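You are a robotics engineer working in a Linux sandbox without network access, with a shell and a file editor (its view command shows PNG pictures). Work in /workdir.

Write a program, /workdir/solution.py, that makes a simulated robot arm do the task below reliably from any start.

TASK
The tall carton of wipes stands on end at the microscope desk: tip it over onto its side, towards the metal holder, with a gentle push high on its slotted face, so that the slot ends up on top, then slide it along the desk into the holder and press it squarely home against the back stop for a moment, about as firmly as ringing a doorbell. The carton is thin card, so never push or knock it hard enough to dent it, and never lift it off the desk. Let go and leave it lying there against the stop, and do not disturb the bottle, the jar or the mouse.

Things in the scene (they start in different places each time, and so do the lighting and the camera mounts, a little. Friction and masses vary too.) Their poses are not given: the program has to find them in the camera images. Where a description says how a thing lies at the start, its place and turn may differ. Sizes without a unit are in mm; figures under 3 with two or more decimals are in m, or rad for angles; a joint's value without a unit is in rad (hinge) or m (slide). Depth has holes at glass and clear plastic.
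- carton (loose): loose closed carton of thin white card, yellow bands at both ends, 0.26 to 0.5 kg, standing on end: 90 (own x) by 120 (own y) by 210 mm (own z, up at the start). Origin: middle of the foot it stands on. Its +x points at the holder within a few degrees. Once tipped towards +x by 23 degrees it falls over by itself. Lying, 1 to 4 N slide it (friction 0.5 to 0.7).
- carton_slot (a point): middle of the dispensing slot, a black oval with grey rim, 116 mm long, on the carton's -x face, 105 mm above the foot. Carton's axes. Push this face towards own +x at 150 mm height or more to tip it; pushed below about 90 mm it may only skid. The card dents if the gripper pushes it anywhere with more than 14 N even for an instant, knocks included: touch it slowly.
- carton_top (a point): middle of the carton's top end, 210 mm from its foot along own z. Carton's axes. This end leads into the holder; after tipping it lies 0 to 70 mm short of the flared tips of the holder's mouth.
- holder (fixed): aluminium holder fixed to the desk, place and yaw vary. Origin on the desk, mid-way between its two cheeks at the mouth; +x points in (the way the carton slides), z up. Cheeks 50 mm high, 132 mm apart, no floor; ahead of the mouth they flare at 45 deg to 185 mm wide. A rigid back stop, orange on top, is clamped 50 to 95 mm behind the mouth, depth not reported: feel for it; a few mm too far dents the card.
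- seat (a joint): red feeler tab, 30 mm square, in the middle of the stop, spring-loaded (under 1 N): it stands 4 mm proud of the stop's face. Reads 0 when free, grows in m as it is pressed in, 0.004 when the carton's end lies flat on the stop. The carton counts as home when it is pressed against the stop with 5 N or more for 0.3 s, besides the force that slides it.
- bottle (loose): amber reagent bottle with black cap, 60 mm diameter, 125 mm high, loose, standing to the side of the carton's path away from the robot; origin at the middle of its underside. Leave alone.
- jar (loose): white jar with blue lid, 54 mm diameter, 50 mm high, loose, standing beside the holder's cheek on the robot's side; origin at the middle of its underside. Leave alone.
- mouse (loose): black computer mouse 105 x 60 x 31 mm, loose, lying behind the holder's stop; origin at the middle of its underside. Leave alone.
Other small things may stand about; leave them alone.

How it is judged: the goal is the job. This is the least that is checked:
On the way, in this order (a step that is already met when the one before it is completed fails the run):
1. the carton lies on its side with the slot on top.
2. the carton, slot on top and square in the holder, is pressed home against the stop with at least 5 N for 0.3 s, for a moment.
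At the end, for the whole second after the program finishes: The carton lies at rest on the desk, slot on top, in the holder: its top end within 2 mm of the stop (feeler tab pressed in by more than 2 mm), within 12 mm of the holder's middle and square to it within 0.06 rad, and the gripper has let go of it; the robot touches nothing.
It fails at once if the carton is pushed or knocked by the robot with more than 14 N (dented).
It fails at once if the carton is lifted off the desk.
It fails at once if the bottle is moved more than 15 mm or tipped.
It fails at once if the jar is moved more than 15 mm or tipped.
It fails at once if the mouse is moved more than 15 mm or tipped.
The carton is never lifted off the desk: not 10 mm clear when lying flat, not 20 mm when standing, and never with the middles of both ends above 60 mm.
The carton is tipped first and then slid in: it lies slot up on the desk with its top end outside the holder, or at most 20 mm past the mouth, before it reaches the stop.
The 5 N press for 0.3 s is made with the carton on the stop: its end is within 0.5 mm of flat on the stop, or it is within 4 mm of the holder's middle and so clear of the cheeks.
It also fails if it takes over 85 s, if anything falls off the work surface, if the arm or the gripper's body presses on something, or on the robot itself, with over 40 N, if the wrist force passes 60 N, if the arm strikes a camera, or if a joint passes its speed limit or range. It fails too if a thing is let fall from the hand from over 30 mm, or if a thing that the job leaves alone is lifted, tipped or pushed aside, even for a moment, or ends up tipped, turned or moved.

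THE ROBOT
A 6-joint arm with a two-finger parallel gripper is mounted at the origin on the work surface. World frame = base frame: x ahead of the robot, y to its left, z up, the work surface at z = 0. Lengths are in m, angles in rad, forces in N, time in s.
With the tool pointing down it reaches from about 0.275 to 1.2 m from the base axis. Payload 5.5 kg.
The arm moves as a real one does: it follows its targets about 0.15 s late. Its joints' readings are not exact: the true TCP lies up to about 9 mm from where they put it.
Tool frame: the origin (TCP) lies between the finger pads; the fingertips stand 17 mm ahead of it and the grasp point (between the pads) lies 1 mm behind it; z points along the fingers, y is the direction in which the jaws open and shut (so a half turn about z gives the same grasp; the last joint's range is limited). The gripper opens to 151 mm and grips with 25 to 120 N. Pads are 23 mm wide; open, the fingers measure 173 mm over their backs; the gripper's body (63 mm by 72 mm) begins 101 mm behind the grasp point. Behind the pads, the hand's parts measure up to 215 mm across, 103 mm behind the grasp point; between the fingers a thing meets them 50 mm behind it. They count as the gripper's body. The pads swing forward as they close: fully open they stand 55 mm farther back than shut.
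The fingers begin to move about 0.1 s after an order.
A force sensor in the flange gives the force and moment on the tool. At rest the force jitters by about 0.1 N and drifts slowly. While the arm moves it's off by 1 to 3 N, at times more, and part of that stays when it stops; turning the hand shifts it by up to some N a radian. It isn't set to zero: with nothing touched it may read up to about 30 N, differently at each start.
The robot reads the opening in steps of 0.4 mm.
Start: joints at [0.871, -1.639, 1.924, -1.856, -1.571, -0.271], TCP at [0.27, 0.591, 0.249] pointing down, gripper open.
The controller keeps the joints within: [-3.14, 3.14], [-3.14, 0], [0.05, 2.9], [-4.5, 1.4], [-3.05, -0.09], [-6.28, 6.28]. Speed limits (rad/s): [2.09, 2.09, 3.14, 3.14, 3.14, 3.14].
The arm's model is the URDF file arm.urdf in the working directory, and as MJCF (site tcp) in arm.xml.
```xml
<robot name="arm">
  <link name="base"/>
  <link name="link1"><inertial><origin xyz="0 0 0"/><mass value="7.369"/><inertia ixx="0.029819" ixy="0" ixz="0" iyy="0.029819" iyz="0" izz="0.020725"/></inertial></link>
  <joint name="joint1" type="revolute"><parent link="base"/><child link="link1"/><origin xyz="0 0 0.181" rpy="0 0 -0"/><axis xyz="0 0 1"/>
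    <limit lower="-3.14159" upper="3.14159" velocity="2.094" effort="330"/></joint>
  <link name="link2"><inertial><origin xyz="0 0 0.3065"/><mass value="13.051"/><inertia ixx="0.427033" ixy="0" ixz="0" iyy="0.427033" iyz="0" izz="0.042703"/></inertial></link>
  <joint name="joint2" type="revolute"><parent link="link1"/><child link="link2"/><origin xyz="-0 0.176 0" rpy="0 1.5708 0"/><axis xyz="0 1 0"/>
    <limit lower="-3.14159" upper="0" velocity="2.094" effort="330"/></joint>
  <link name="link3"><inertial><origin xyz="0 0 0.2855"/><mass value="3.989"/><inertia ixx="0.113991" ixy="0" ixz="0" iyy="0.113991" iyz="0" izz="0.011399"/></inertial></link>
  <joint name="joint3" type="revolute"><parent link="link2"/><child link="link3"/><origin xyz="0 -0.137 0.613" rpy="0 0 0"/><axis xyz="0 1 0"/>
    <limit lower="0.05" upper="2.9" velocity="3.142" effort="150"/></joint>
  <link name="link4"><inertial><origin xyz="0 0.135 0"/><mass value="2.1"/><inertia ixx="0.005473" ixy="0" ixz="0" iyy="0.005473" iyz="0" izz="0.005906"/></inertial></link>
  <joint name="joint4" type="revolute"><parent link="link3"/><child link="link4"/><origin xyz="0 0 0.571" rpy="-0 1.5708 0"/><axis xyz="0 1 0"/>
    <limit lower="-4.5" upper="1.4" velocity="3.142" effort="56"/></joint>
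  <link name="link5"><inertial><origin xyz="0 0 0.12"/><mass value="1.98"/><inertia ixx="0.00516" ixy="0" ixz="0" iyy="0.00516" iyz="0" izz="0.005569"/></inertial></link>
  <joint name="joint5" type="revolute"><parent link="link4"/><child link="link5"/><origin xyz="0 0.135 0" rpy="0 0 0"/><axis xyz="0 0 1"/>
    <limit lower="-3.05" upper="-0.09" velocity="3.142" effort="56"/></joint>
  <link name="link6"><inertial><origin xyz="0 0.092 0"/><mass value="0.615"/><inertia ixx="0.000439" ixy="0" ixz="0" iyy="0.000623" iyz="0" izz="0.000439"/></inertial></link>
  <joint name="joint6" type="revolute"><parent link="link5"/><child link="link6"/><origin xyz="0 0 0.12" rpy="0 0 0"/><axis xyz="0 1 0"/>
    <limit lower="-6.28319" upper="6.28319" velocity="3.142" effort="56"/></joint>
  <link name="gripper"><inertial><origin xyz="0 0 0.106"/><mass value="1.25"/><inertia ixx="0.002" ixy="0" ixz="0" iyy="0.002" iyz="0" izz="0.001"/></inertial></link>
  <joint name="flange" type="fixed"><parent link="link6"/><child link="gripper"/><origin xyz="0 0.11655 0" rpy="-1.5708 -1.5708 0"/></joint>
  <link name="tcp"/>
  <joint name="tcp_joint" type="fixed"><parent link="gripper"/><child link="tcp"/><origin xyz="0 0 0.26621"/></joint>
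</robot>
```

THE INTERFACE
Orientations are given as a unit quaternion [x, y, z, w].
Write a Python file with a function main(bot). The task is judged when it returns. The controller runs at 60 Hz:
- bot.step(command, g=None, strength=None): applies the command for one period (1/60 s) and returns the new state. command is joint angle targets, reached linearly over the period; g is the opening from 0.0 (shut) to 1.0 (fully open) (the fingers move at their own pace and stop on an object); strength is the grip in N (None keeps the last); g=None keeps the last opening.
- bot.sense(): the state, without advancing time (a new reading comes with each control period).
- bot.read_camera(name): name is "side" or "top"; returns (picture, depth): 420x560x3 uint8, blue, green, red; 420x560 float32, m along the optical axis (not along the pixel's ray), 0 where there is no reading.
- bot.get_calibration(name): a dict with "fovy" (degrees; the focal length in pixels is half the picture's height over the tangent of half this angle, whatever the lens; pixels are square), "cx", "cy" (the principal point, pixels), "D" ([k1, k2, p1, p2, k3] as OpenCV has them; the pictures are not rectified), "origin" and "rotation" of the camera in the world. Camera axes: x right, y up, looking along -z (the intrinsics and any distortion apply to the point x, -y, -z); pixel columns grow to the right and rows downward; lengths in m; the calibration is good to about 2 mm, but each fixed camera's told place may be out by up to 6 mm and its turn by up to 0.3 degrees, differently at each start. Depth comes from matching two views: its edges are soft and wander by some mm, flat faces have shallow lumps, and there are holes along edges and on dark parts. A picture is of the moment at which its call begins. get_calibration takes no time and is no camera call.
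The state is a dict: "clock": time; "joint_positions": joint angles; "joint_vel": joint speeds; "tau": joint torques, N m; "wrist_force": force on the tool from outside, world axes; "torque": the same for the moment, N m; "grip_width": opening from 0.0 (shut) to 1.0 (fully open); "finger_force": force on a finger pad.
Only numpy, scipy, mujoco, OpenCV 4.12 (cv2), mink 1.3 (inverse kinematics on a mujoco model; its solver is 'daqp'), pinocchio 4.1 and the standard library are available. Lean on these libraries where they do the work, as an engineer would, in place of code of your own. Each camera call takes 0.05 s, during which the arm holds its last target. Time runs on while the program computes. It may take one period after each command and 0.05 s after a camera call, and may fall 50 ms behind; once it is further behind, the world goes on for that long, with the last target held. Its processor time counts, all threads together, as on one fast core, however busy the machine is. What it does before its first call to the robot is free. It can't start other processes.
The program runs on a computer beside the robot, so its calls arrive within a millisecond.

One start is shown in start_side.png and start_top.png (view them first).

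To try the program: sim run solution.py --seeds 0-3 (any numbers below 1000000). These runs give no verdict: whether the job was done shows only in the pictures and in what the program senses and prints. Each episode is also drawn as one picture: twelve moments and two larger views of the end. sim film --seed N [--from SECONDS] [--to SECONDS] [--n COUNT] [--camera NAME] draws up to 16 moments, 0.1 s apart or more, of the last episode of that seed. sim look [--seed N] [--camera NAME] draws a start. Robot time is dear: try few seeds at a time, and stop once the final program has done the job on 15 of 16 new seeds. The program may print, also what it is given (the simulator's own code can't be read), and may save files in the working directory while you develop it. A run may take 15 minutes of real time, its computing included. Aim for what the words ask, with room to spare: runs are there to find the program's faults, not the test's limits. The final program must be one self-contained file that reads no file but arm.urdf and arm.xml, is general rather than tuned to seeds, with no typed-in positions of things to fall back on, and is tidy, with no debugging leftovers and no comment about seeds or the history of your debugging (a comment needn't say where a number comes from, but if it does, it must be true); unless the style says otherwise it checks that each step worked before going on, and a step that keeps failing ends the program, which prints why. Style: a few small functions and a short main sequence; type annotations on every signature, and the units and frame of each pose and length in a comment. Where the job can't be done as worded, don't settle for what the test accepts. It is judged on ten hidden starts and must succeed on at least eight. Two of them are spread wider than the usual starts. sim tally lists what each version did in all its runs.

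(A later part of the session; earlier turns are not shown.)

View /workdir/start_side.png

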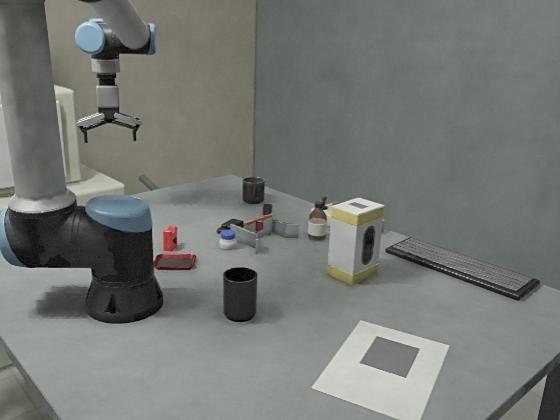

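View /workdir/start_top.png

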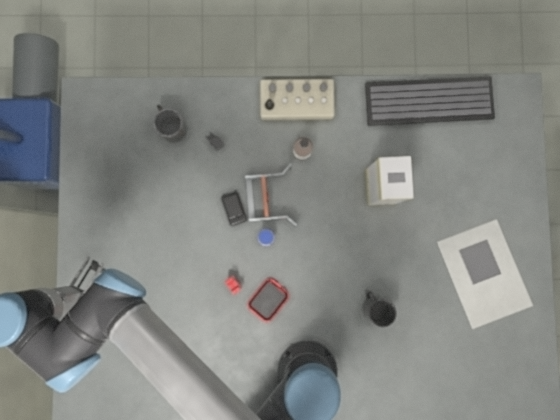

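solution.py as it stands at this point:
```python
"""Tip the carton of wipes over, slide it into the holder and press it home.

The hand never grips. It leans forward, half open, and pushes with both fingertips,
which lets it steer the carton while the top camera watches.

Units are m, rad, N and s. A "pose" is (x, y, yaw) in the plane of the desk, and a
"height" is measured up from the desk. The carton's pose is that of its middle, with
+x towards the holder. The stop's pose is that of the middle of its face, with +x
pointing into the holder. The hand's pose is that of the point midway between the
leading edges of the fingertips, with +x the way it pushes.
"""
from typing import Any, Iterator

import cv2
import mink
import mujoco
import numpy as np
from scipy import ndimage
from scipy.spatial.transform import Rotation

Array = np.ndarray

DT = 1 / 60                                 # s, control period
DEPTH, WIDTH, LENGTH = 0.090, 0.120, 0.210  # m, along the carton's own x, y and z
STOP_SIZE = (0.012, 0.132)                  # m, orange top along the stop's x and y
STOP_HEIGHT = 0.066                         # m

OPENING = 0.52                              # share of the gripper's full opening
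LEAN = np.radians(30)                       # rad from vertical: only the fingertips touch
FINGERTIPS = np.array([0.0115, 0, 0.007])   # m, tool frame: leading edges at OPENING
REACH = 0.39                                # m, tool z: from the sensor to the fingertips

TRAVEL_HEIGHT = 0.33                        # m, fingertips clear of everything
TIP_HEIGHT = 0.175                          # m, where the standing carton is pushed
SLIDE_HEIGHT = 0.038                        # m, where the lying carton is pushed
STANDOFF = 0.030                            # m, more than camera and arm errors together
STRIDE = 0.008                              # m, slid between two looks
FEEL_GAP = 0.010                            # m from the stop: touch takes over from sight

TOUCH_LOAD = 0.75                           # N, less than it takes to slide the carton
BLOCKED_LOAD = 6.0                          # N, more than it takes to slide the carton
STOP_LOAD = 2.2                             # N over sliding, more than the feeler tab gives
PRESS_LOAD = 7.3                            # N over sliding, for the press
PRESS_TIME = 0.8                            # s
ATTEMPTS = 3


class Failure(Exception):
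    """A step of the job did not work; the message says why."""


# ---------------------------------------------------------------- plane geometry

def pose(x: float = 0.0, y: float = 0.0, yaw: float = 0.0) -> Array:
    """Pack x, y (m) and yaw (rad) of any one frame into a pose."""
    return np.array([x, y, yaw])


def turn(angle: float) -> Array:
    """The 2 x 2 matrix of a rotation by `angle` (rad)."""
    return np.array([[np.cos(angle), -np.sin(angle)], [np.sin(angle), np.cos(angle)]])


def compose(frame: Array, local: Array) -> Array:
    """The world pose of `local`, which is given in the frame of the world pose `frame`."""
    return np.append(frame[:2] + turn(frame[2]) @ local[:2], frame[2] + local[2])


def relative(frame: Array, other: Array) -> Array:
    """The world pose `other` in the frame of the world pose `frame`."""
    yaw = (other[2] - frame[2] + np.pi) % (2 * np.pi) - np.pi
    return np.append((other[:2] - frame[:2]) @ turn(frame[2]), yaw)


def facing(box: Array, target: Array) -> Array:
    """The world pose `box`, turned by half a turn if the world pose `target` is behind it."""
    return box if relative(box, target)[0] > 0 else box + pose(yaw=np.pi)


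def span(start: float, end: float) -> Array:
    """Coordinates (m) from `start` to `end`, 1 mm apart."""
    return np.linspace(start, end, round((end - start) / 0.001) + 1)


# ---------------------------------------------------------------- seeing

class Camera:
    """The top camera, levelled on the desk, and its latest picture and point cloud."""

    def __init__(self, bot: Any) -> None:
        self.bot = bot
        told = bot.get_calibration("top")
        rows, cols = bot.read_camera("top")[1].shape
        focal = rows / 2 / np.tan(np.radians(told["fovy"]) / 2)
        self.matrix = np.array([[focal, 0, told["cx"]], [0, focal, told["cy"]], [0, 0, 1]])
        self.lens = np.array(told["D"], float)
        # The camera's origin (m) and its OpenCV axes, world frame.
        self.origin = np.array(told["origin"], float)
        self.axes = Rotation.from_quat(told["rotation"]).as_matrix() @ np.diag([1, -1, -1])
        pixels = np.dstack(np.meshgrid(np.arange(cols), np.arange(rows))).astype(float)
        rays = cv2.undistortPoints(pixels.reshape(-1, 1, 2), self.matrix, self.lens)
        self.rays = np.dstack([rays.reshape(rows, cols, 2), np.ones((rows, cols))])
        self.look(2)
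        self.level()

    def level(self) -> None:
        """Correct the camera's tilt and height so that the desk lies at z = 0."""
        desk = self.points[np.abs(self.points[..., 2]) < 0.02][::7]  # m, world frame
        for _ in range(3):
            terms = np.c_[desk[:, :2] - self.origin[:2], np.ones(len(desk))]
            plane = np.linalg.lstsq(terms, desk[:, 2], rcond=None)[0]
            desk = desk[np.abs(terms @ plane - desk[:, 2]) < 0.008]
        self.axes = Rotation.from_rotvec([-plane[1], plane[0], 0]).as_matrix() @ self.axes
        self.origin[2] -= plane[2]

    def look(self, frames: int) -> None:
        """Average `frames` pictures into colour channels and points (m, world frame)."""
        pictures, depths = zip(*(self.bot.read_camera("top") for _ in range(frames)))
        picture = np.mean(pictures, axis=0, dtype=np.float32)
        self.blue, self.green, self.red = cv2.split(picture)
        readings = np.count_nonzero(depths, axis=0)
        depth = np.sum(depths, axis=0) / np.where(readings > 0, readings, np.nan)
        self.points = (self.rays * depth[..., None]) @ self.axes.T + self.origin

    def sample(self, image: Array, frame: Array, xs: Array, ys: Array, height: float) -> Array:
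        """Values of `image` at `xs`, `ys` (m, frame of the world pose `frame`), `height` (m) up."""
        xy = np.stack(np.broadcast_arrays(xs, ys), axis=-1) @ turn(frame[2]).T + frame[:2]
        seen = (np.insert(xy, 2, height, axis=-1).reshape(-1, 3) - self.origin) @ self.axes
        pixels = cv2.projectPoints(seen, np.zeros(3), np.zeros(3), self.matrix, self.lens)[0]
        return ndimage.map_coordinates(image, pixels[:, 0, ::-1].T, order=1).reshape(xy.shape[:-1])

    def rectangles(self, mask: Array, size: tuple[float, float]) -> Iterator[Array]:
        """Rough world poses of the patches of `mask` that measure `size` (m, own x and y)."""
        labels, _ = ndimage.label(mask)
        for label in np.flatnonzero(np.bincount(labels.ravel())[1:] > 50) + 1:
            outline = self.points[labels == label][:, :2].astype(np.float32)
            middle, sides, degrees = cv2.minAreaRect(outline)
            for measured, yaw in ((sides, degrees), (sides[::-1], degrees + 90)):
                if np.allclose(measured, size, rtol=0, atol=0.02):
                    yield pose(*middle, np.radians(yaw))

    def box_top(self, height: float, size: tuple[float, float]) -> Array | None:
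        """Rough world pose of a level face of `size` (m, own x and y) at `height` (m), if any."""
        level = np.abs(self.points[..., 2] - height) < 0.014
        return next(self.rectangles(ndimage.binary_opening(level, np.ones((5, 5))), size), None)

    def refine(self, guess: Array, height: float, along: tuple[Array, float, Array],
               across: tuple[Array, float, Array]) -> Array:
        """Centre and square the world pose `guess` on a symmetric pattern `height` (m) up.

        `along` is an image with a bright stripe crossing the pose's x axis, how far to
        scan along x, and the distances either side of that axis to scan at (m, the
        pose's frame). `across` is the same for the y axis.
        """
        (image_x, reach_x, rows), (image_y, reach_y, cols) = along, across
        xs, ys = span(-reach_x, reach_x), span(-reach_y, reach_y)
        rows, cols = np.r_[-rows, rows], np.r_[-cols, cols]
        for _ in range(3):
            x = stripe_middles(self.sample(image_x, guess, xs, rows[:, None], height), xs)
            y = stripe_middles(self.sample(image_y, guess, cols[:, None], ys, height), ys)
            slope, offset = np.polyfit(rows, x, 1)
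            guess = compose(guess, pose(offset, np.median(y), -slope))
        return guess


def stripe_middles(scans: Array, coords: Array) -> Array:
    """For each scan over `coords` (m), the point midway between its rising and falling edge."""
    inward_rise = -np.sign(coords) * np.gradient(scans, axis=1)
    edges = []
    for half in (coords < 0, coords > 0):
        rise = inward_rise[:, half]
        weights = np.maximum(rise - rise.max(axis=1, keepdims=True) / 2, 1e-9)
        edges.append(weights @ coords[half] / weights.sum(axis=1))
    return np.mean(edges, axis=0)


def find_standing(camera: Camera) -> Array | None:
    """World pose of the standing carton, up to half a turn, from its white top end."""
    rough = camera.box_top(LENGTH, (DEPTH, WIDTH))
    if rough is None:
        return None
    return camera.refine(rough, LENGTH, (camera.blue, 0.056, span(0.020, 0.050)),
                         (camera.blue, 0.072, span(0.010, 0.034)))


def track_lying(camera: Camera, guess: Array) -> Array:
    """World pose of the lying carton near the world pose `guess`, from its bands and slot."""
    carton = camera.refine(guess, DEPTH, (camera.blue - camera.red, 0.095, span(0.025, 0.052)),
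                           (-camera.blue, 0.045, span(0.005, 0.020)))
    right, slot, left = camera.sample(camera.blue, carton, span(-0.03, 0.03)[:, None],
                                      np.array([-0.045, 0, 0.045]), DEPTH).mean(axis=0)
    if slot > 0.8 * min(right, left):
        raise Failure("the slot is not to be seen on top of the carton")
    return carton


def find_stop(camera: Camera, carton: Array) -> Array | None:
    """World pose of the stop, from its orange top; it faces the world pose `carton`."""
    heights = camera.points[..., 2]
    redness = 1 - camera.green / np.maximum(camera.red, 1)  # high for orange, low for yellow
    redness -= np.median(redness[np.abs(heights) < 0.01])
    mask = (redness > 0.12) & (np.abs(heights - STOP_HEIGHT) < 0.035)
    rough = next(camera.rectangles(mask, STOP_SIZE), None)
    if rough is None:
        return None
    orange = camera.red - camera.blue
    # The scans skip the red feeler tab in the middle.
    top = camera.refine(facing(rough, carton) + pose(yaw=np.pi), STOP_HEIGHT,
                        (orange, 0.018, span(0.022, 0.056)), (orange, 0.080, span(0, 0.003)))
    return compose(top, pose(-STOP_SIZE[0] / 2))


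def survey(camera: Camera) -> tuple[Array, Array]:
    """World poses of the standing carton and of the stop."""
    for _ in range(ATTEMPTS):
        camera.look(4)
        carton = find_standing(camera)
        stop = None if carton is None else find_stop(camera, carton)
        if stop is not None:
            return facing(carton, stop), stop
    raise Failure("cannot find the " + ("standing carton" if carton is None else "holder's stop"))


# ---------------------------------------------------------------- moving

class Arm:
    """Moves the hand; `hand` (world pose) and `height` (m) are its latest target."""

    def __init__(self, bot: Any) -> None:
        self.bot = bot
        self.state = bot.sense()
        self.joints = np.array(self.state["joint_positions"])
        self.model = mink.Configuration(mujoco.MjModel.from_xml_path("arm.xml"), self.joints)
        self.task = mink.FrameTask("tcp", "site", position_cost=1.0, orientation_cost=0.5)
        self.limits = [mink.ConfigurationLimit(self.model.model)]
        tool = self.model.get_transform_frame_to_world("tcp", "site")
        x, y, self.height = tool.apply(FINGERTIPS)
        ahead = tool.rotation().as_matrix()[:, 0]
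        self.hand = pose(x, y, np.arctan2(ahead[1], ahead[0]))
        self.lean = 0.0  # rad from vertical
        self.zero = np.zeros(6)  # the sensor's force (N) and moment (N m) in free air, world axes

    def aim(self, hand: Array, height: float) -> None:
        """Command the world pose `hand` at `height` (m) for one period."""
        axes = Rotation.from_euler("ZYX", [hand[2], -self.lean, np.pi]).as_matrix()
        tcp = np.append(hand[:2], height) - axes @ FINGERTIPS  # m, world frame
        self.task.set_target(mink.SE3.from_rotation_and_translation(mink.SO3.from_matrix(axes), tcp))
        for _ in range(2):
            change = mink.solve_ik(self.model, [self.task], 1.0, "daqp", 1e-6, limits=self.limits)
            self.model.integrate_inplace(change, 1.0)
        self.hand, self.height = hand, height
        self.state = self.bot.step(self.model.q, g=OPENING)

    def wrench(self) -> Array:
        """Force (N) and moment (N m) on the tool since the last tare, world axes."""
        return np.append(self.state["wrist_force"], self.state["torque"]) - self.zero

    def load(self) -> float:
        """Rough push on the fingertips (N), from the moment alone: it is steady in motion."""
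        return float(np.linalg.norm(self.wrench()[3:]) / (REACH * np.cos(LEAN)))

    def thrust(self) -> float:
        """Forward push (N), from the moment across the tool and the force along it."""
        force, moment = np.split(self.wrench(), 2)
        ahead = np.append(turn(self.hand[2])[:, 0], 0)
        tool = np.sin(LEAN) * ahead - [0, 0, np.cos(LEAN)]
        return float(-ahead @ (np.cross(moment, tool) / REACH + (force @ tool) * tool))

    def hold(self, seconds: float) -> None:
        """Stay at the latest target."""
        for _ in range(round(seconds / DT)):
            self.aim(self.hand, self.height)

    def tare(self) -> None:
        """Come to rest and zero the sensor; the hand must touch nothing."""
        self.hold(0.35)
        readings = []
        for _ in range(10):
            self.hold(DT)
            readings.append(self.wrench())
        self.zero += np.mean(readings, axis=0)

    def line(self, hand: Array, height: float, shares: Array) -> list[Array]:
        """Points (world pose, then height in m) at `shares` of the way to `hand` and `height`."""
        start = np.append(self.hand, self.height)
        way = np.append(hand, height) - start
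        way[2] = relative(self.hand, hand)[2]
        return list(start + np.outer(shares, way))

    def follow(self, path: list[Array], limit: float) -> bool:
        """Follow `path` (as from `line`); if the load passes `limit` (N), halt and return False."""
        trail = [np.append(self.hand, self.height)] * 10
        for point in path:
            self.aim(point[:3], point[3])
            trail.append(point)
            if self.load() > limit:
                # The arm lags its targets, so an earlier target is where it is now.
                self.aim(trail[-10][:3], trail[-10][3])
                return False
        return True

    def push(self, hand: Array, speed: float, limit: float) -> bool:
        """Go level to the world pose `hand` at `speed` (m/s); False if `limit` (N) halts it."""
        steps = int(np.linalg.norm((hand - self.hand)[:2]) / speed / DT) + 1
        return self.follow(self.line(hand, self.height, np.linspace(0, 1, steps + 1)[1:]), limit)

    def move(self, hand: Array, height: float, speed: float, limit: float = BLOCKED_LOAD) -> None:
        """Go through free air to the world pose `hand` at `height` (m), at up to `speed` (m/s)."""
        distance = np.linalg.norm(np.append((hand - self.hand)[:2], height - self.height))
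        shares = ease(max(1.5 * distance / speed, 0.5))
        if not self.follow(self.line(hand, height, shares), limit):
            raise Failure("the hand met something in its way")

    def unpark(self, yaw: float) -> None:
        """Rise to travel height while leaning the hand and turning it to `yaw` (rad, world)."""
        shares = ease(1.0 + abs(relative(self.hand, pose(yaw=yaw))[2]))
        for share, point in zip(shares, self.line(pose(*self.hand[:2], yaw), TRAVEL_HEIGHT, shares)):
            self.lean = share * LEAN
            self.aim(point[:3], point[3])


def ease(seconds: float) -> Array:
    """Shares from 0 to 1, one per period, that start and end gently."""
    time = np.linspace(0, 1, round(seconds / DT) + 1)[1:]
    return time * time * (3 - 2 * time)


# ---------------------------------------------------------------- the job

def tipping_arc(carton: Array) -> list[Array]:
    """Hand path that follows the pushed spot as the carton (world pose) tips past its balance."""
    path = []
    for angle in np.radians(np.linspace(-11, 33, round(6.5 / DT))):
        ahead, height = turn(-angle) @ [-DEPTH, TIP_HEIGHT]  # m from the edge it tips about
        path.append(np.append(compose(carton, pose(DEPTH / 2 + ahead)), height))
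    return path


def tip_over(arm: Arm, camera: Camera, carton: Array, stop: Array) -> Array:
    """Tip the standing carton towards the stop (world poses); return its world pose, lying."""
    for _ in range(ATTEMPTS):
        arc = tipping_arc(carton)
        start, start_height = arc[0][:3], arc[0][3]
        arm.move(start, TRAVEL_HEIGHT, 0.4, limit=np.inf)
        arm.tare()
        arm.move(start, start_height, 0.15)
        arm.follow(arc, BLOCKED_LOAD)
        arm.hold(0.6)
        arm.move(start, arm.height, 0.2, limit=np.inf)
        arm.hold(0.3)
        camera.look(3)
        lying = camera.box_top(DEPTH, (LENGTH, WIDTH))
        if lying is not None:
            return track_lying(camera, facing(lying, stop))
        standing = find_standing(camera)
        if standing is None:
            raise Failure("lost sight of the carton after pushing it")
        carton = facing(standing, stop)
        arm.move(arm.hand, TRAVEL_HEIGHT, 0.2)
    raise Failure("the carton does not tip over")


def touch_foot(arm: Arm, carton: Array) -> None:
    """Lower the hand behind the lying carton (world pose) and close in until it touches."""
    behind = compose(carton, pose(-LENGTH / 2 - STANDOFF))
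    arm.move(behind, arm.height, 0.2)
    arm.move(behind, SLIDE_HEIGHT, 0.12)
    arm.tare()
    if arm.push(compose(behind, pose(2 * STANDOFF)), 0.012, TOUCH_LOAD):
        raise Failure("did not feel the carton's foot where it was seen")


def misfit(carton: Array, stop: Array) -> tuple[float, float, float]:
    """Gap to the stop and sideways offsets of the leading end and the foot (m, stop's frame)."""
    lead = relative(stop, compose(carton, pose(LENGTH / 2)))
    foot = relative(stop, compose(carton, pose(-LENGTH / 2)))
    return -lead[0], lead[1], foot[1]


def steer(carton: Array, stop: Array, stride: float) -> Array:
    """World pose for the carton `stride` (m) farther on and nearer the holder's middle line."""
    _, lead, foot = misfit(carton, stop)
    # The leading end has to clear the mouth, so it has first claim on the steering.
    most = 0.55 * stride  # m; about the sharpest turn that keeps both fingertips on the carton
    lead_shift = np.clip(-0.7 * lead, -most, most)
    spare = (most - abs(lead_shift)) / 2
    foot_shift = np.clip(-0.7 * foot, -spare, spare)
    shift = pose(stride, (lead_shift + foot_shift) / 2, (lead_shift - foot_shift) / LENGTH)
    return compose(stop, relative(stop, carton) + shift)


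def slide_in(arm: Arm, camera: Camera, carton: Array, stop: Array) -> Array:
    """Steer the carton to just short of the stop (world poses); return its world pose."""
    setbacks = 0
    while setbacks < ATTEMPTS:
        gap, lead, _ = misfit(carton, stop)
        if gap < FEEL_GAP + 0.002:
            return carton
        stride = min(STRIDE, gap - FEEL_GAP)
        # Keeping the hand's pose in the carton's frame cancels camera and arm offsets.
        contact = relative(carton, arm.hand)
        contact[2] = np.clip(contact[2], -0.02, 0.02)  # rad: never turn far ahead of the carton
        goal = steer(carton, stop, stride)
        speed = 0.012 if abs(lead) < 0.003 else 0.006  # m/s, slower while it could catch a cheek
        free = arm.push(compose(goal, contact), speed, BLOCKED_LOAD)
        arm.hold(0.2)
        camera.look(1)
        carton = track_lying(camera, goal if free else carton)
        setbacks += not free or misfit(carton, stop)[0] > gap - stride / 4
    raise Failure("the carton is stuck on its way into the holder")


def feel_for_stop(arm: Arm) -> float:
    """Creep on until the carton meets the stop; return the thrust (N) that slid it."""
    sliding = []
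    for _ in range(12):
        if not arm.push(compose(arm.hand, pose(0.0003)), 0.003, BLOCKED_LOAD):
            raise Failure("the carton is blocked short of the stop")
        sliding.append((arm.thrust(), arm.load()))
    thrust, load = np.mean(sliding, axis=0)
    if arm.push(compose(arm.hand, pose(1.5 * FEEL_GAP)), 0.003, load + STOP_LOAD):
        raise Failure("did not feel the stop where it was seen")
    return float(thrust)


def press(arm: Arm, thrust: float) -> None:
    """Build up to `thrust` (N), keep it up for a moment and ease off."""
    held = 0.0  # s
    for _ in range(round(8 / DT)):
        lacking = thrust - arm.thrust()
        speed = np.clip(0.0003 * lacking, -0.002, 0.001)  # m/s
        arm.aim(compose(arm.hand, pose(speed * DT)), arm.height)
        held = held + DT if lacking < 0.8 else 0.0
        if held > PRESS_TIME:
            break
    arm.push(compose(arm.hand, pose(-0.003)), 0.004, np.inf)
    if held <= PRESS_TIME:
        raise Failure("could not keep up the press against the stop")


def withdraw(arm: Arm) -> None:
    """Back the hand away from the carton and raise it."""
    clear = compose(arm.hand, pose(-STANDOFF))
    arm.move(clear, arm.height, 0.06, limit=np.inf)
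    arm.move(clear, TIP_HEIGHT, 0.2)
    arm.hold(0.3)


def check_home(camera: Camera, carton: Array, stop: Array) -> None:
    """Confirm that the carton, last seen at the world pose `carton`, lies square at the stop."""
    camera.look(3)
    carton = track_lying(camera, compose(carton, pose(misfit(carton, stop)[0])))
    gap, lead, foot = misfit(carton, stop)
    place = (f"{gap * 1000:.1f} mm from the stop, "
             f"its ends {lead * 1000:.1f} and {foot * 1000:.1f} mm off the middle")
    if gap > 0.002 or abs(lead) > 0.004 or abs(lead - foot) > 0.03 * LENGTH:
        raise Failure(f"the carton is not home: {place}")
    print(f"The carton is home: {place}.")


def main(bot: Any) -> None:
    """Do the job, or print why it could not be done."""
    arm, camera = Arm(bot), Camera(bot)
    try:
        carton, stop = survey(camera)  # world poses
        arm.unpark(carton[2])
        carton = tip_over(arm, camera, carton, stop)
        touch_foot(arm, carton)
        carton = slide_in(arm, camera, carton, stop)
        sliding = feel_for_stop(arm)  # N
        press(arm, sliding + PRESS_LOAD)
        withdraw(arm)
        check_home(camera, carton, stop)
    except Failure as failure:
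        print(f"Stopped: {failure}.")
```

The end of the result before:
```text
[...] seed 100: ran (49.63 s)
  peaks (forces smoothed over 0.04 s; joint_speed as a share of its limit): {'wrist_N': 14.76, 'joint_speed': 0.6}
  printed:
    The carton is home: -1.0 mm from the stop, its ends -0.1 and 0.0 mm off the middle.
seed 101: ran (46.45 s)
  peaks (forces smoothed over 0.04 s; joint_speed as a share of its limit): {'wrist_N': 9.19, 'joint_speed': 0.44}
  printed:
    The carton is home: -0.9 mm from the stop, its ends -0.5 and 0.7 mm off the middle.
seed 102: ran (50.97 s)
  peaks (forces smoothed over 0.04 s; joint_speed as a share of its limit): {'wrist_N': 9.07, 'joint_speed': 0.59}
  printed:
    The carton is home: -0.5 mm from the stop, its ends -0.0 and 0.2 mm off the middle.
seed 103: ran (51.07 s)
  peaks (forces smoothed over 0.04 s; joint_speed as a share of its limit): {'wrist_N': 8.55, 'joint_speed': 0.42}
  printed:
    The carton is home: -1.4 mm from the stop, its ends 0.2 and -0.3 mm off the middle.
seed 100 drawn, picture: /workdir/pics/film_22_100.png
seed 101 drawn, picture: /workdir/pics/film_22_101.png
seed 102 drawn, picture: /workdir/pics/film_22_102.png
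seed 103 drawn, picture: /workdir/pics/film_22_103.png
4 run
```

```bash
cd /workdir; cat solution.py rec.py > dev.py; sim run dev.py --seeds 100; python3 pl.py 9 6.5
```

View /workdir/t.png

```text
seed 100: ran (50.04 s, 0.09 s of it while the program computed)
  peaks (forces smoothed over 0.04 s; joint_speed as a share of its limit): {'wrist_N': 14.71, 'joint_speed': 0.6}
  printed:
    The carton is home: -1.0 mm from the stop, its ends -0.1 and 0.0 mm off the middle.
    log 9 t 48.65
seed 100 drawn, picture: /workdir/pics/film_23_100.png
1 run
```

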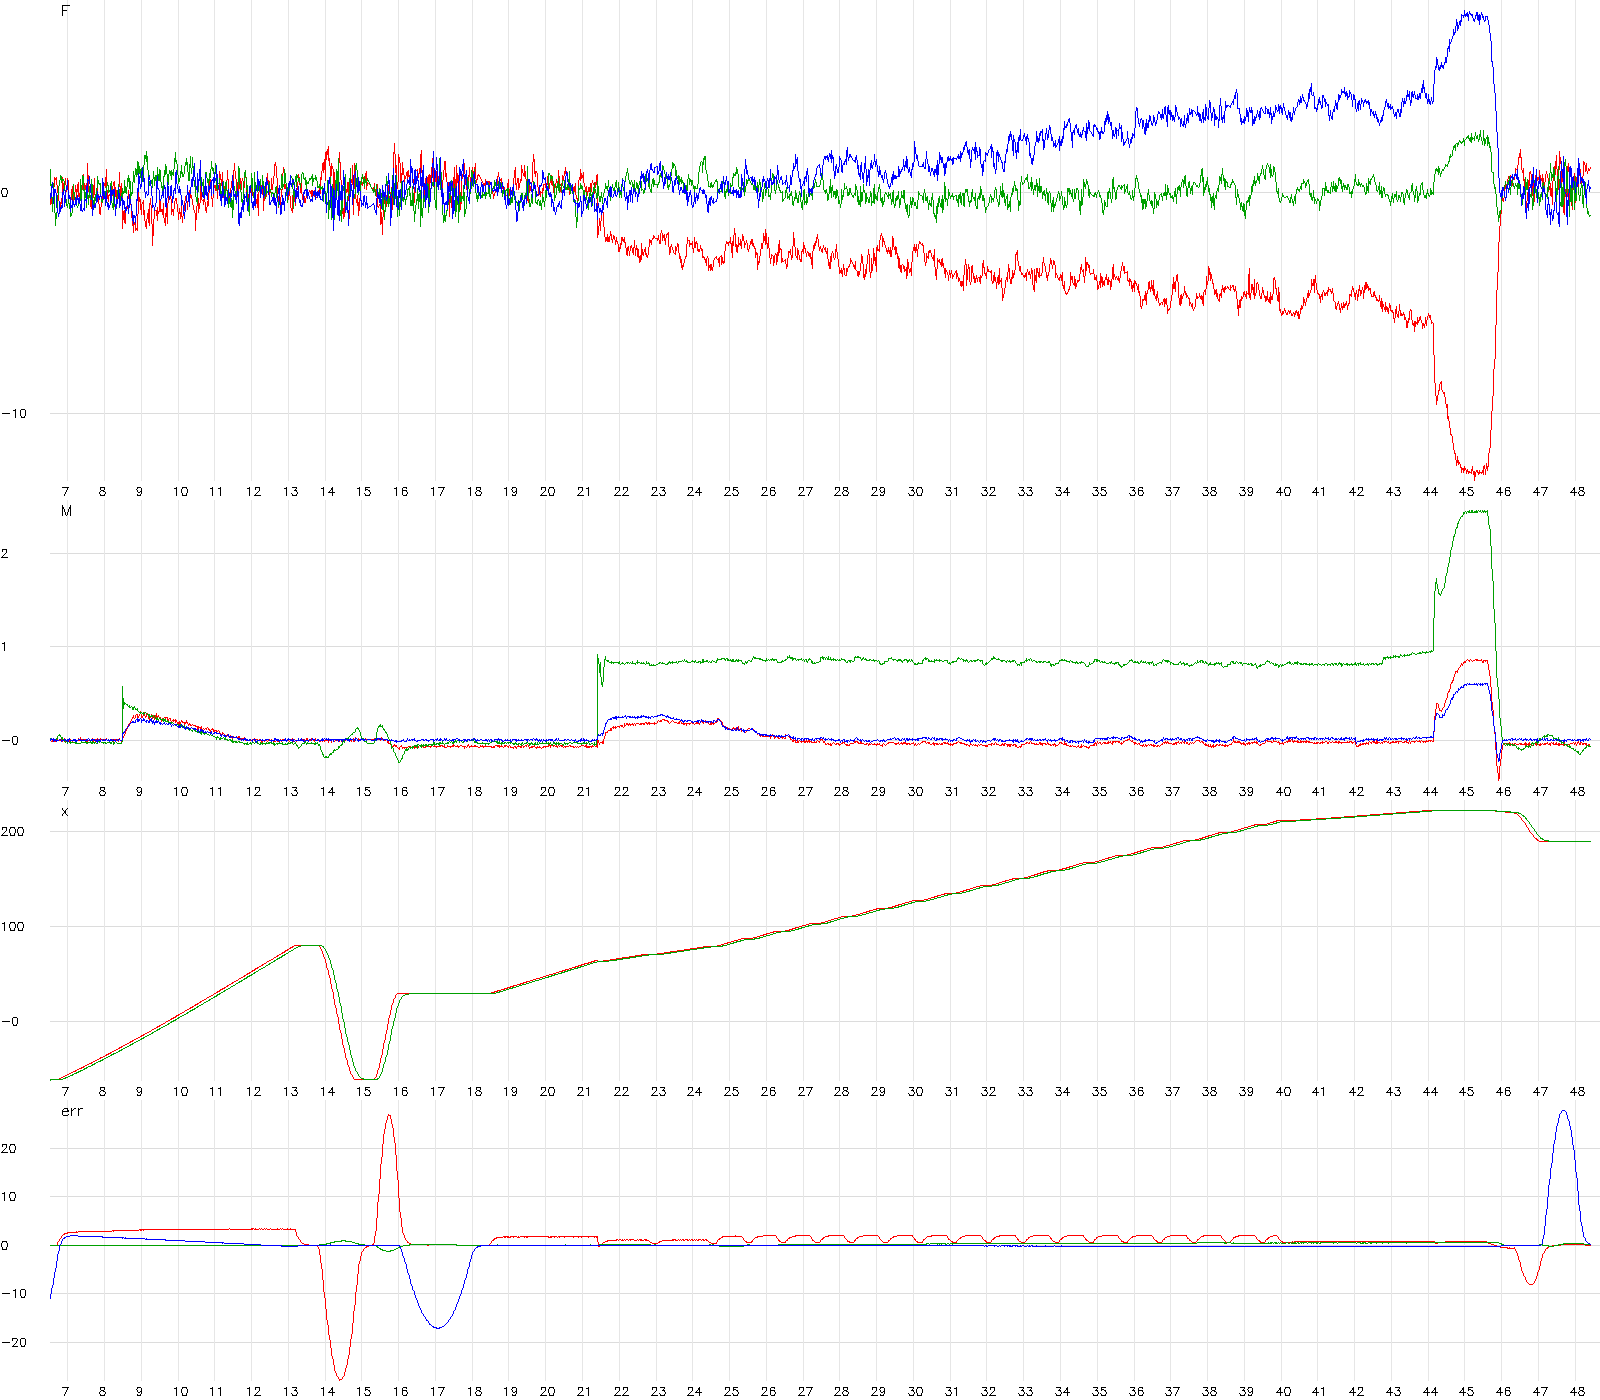

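```bash
cd /workdir; python3 - <<'E'
s=open('solution.py').read()
def rep(a,b):
    global s
    assert s.count(a)==1,a
    s=s.replace(a,b)
a=s.index("    def thrust(");b=s.index("    def hold(")
s=s[:a]+'''    def thrust(self) -> Array:
        """Force (N) the fingertips exert, hand's frame: ahead, left and up.

        The part across the tool comes from the moment, the part along it from the force.
        """
        force, moment = Rotation.from_euler("z", -self.hand[2]).apply(self.wrench().reshape(2, 3))
        tool = np.array([np.sin(LEAN), 0, -np.cos(LEAN)])
        return -np.cross(moment, tool) / REACH - (force @ tool) * tool

'''+s[b:]
rep('''        arm.hold(0.2)
        camera.look(1)
''','''        arm.hold(0.2)
        level_off(arm)
        camera.look(1)
''')
rep('''def slide_in(''','''def level_off(arm: Arm) -> None:
    """Yield a little up or down: gripping friction turns a drift in height into force."""
    upward = arm.thrust()[2]  # N; the first newton either way may be sensor error
    arm.aim(arm.hand, arm.height - 0.00015 * (upward - np.clip(upward, -1, 1)))


def slide_in(''')
rep("gripping friction turns a drift in height into force","the pads stick, so a drift in height builds up force")
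a=s.index("def feel_for_stop");b=s.index("    arm.push(compose(arm.hand, pose(-0.003)), 0.004")
s=s[:a]+'''def feel_for_stop(arm: Arm) -> float:
    """Creep on until the carton meets the stop; return the forward force (N) that slid it."""
    arm.push(compose(arm.hand, pose(-0.002)), 0.006, np.inf)
    touch(arm, 0.006, 0.003)
    sliding = []
    for _ in range(12):
        if not arm.push(compose(arm.hand, pose(0.0003)), 0.003, BLOCKED_LOAD):
            raise Failure("the carton is blocked short of the stop")
        sliding.append((arm.thrust()[0], arm.load()))
    force, load = np.median(sliding, axis=0)
    if arm.push(compose(arm.hand, pose(1.5 * FEEL_GAP)), 0.003, load + STOP_LOAD):
        raise Failure("did not feel the stop where it was seen")
    return float(force)


def press(arm: Arm, force: float) -> None:
    """Build up a level push of `force` (N), keep it up for a moment and ease off."""
    held = 0.0  # s
    for _ in range(round(8 / DT)):
        thrust = arm.thrust()
        lacking = min(force - thrust[0], MOST_LOAD - np.linalg.norm(thrust))  # N
        ahead, up = np.clip([0.0003 * lacking, -0.0002 * thrust[2]], -0.001, 0.001)  # m/s
        arm.aim(compose(arm.hand, pose(ahead * DT)), arm.height + up * DT)
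        held = held + DT if thrust[0] > force - 1 else 0.0
        if held > PRESS_TIME:
            break
'''+s[b:]
rep('''def touch_foot(''','''def touch(arm: Arm, reach: float, speed: float) -> None:
    """Zero the sensor, then advance up to `reach` (m) at `speed` (m/s) until the carton is felt."""
    arm.tare()
    if arm.push(compose(arm.hand, pose(reach)), speed, TOUCH_LOAD):
        raise Failure("did not feel the carton's foot where it was seen")


def get_behind(''')
rep('''    arm.tare()
    if arm.push(compose(behind, pose(2 * STANDOFF)), 0.012, TOUCH_LOAD):
        raise Failure("did not feel the carton's foot where it was seen")
''','''    touch(arm, 2 * STANDOFF, 0.012)
''')
rep("touch_foot(arm, carton)","get_behind(arm, carton)")
rep("PRESS_LOAD = 7.3                            # N over sliding, for the press\n","PRESS_LOAD = 7.5                            # N over sliding, for the press\nMOST_LOAD = 11.5                            # N in all; the card dents at 14\n")
open('solution.py','w').write(s)
E
cat solution.py rec.py > dev.py; sim run dev.py --seeds 100; sim run dev.py --seeds 103; python3 pl.py 10 18; cp t.png s.png; python3 pl.py 11 18; python3 -c "
import cv2,numpy as np;cv2.imwrite('t.png',np.vstack([cv2.imread('s.png')[:800],cv2.imread('t.png')[:800]]))"
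```

View /workdir/t.png

```text
seed 100: ran (51.92 s, 0.12 s of it while the program computed)
  peaks (forces smoothed over 0.04 s; joint_speed as a share of its limit): {'wrist_N': 10.35, 'joint_speed': 0.6}
  printed:
    The carton is home: -1.0 mm from the stop, its ends -0.2 and -0.1 mm off the middle.
    log 10 t 50.5
seed 100 drawn, picture: /workdir/pics/film_24_100.png
1 run
seed 103: ran (53.1 s, 0.1 s of it while the program computed)
  peaks (forces smoothed over 0.04 s; joint_speed as a share of its limit): {'wrist_N': 9.09, 'joint_speed': 0.42}
  printed:
    The carton is home: -1.4 mm from the stop, its ends 0.1 and -0.3 mm off the middle.
    log 11 t 51.7
seed 103 drawn, picture: /workdir/pics/film_25_103.png
1 run
```

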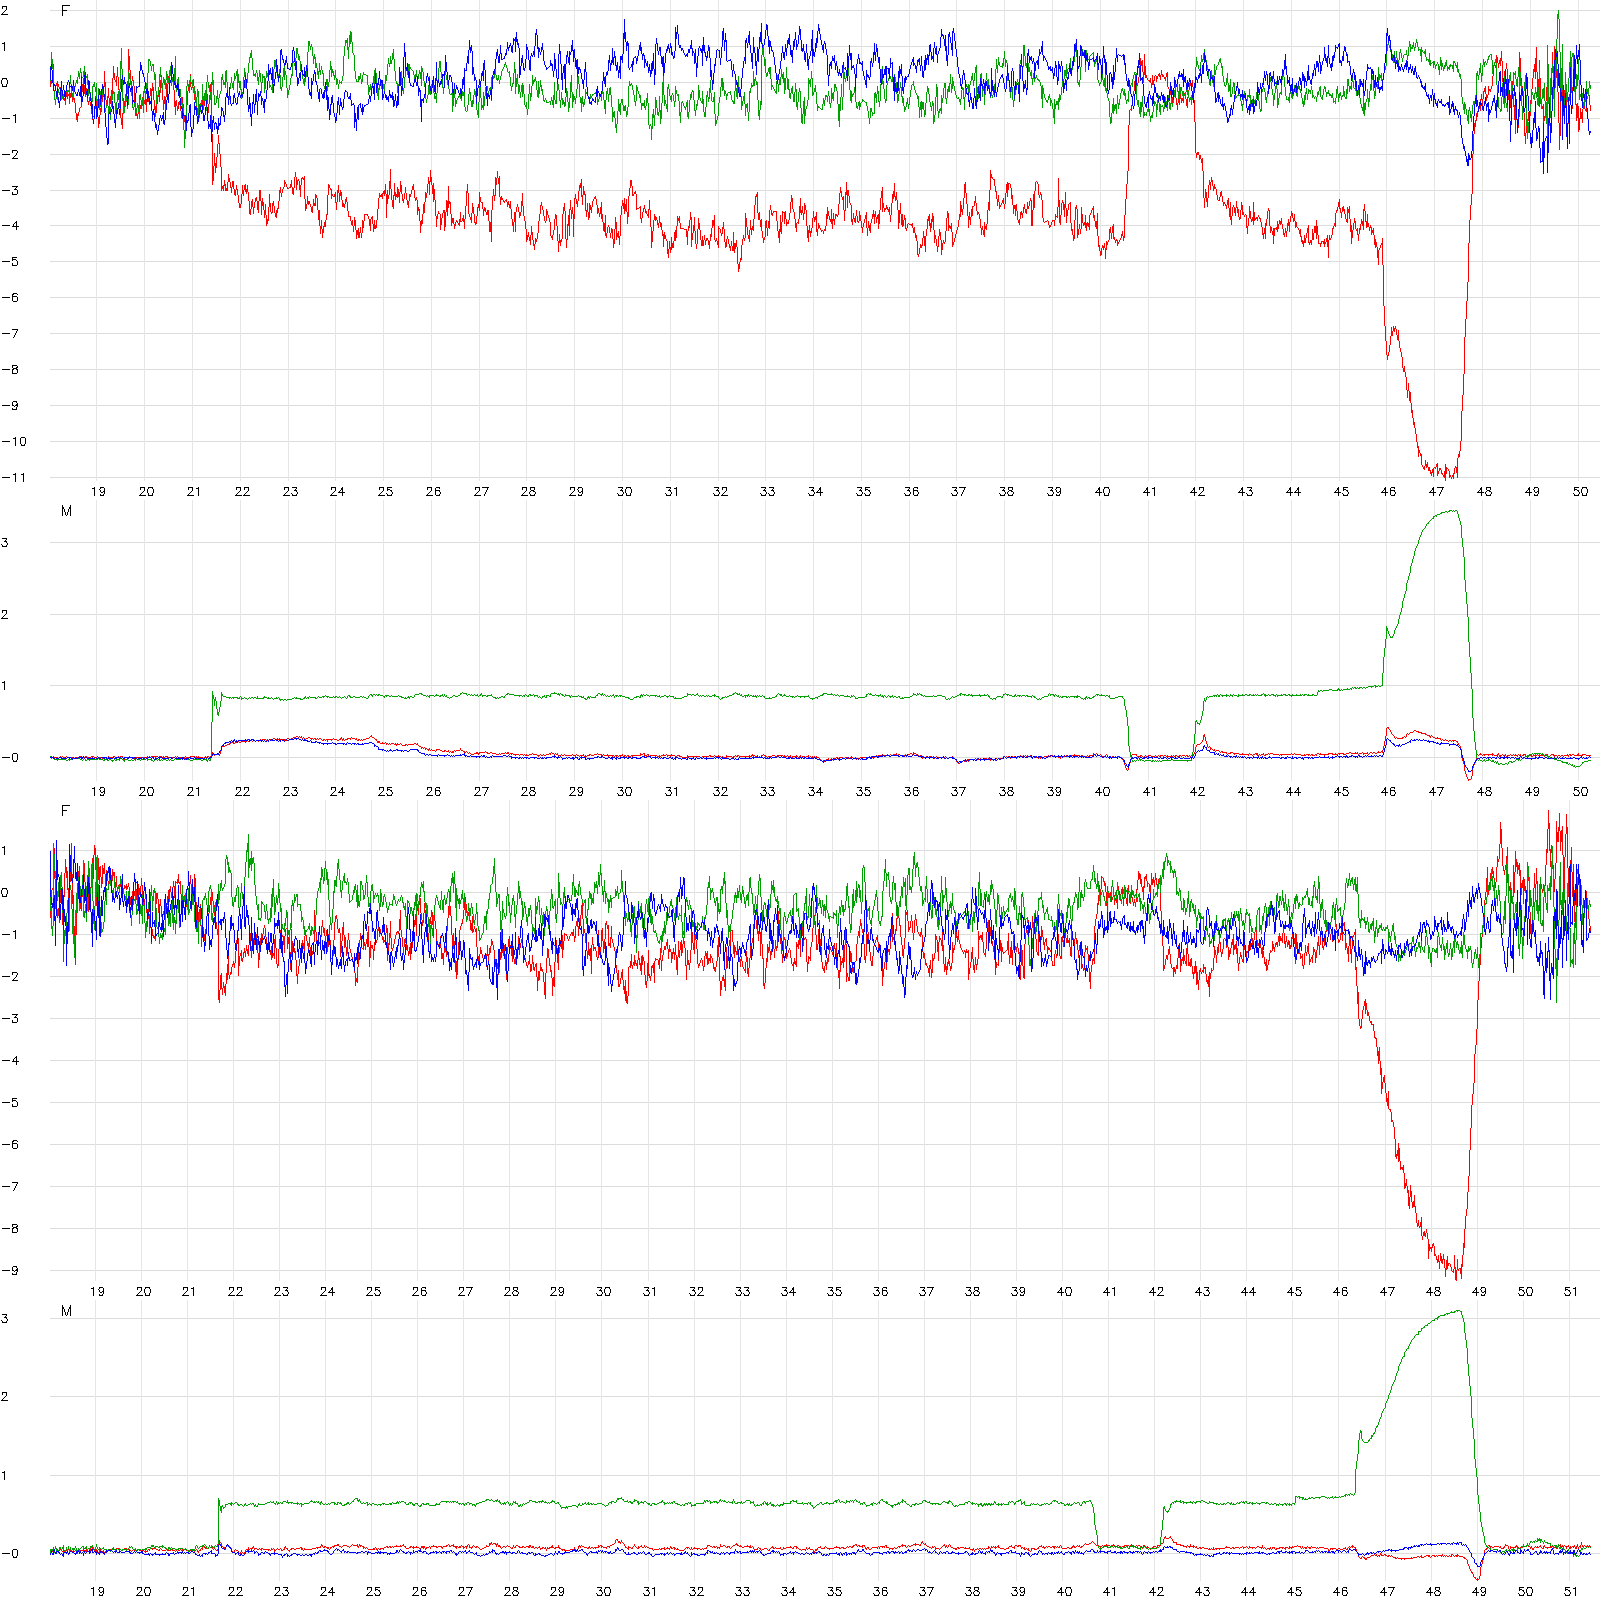

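```bash
cd /workdir; sim run solution.py --seeds 200-207 | grep -v -e drawn -e printed: | sed 's/(forces smoothed.*limit)//'
```

```text
seed 200: ran (50.77 s)
  peaks : {'wrist_N': 10.19, 'joint_speed': 0.62}
    The carton is home: -0.9 mm from the stop, its ends -0.2 and -0.4 mm off the middle.
seed 201: ran (50.52 s)
  peaks : {'wrist_N': 8.79, 'joint_speed': 0.41}
    The carton is home: -0.6 mm from the stop, its ends -0.4 and 0.2 mm off the middle.
seed 202: ran (50.5 s)
  peaks : {'wrist_N': 10.28, 'joint_speed': 0.45}
    The carton is home: -0.8 mm from the stop, its ends -0.1 and -0.4 mm off the middle.
seed 203: ran (46.57 s)
  peaks : {'wrist_N': 9.57, 'joint_speed': 0.54}
    The carton is home: -0.3 mm from the stop, its ends -0.1 and -0.1 mm off the middle.
seed 204: ran (48.42 s)
  peaks : {'wrist_N': 9.86, 'joint_speed': 0.51}
    The carton is home: -0.7 mm from the stop, its ends 0.0 and 0.3 mm off the middle.
seed 205: ran (49.17 s)
  peaks : {'wrist_N': 9.58, 'joint_speed': 0.55}
    The carton is home: -0.5 mm from the stop, its ends 0.3 and -0.0 mm off the middle.
seed 206: ran (53.63 s)
  peaks : {'wrist_N': 9.55, 'joint_speed': 0.52}
    The carton is home: -1.5 mm from the stop, its ends 0.4 and -0.0 mm off the middle.
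seed 207: ran (52.08 s)
  peaks : {'wrist_N': 9.49, 'joint_speed': 0.46}
    The carton is home: -1.1 mm from the stop, its ends 0.5 and -0.3 mm off the middle.
8 run
```

```bash
cd /workdir; sim run solution.py --seeds 208-215 | grep -v -e drawn -e printed: | sed 's/(forces smoothed.*limit)//'; sim tally; python3 - <<'E'
import cv2,glob,numpy as np
ims=[cv2.imread(sorted(glob.glob(f'pics/film_*_{s}.png'))[-1])[675+90:675+330,150:470] for s in range(200,216)]
cv2.imwrite('t.png',cv2.resize(np.vstack([np.hstack(ims[i:i+4]) for i in range(0,16,4)]),None,fx=1.4,fy=1.4))
E
awk 'length>101' solution.py; grep -n -i -e seed -e DBG solution.py
```

View /workdir/t.png

```text
seed 208: ran (49.83 s)
  peaks : {'wrist_N': 10.19, 'joint_speed': 0.49}
    The carton is home: -1.1 mm from the stop, its ends -0.3 and -0.1 mm off the middle.
seed 209: ran (46.48 s)
  peaks : {'wrist_N': 9.54, 'joint_speed': 0.57}
    The carton is home: -0.4 mm from the stop, its ends -0.2 and 0.2 mm off the middle.
seed 210: ran (47.5 s)
  peaks : {'wrist_N': 9.39, 'joint_speed': 0.48}
    The carton is home: -1.0 mm from the stop, its ends 0.4 and -0.7 mm off the middle.
seed 211: ran (46.78 s)
  peaks : {'wrist_N': 9.75, 'joint_speed': 0.49}
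    The carton is home: -1.3 mm from the stop, its ends 0.9 and -0.0 mm off the middle.
seed 212: ran (49.18 s)
  peaks : {'wrist_N': 9.41, 'joint_speed': 0.45}
    The carton is home: -1.4 mm from the stop, its ends 0.1 and 0.0 mm off the middle.
seed 213: ran (46.8 s)
  peaks : {'wrist_N': 9.79, 'joint_speed': 0.53}
    The carton is home: -0.8 mm from the stop, its ends -0.1 and -0.0 mm off the middle.
seed 214: ran (48.17 s)
  peaks : {'wrist_N': 10.94, 'joint_speed': 0.41}
    The carton is home: -0.6 mm from the stop, its ends -0.3 and -0.2 mm off the middle.
seed 215: ran (52.33 s)
  peaks : {'wrist_N': 9.54, 'joint_speed': 0.42}
    The carton is home: -0.8 mm from the stop, its ends -0.2 and -0.1 mm off the middle.
8 run
versions 1-1: 8 runs
version 2, dev.py: 1 runs, on seeds 0; peak wrist force 62 N, highest fall 1 mm, largest shift of a thing to be left alone 0 mm
version 3, dev.py: 1 runs, on seeds 0; peak wrist force 4 N, highest fall 0 mm, largest shift of a thing to be left alone 0 mm
version 4, dev.py: 1 runs, on seeds 0; peak wrist force 26 N, highest fall 1 mm, largest shift of a thing to be left alone 0 mm
version 5, dev.py: 1 runs, on seeds 4; peak wrist force 11 N, highest fall 1 mm, largest shift of a thing to be left alone 0 mm
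version 6, dev.py: 3 runs, on seeds 5-7; peak wrist force 9 N, highest fall 0 mm, largest shift of a thing to be left alone 0 mm
version 7, dev.py: 1 runs, on seeds 4; peak wrist force 2 N, highest fall 1 mm, largest shift of a thing to be left alone 0 mm
version 8, dev.py: 1 runs, on seeds 7; peak wrist force 6 N, highest fall 0 mm, largest shift of a thing to be left alone 0 mm
version 9, dev.py: 1 runs, on seeds 4; peak wrist force 11 N, highest fall 1 mm, largest shift of a thing to be left alone 0 mm
version 10, solution.py: 4 runs, on seeds 100-103; peak wrist force 15 N, highest fall 1 mm, largest shift of a thing to be left alone 0 mm
version 11, dev.py: 1 runs, on seeds 100; peak wrist force 15 N, highest fall 1 mm, largest shift of a thing to be left alone 0 mm
version 12, dev.py: 2 runs, on seeds 100,103; peak wrist force 10 N, highest fall 1 mm, largest shift of a thing to be left alone 0 mm
version 13, solution.py as it stands: 16 runs, on seeds 200-215; peak wrist force 11 N, highest fall 1 mm, largest shift of a thing to be left alone 0 mm
```

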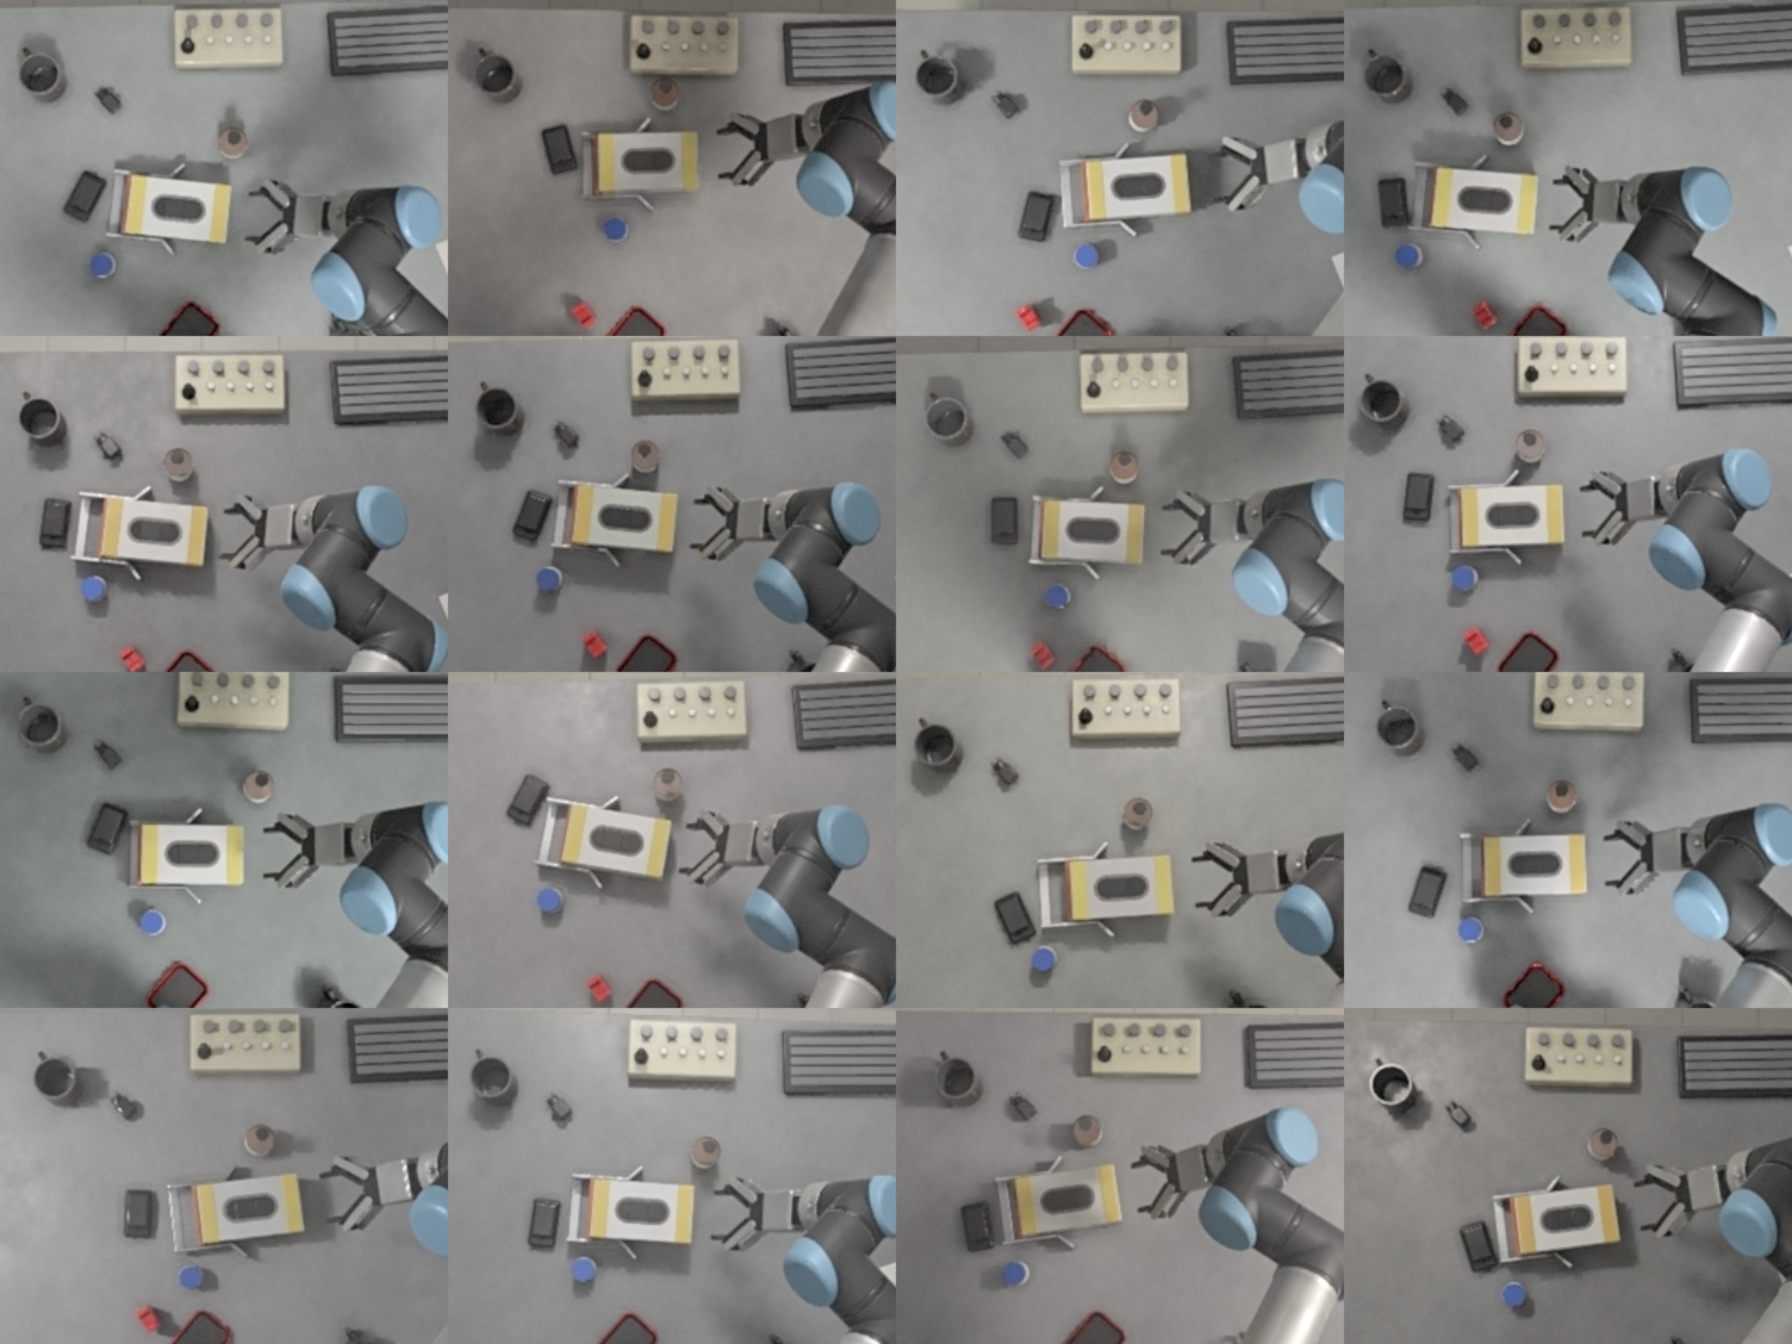

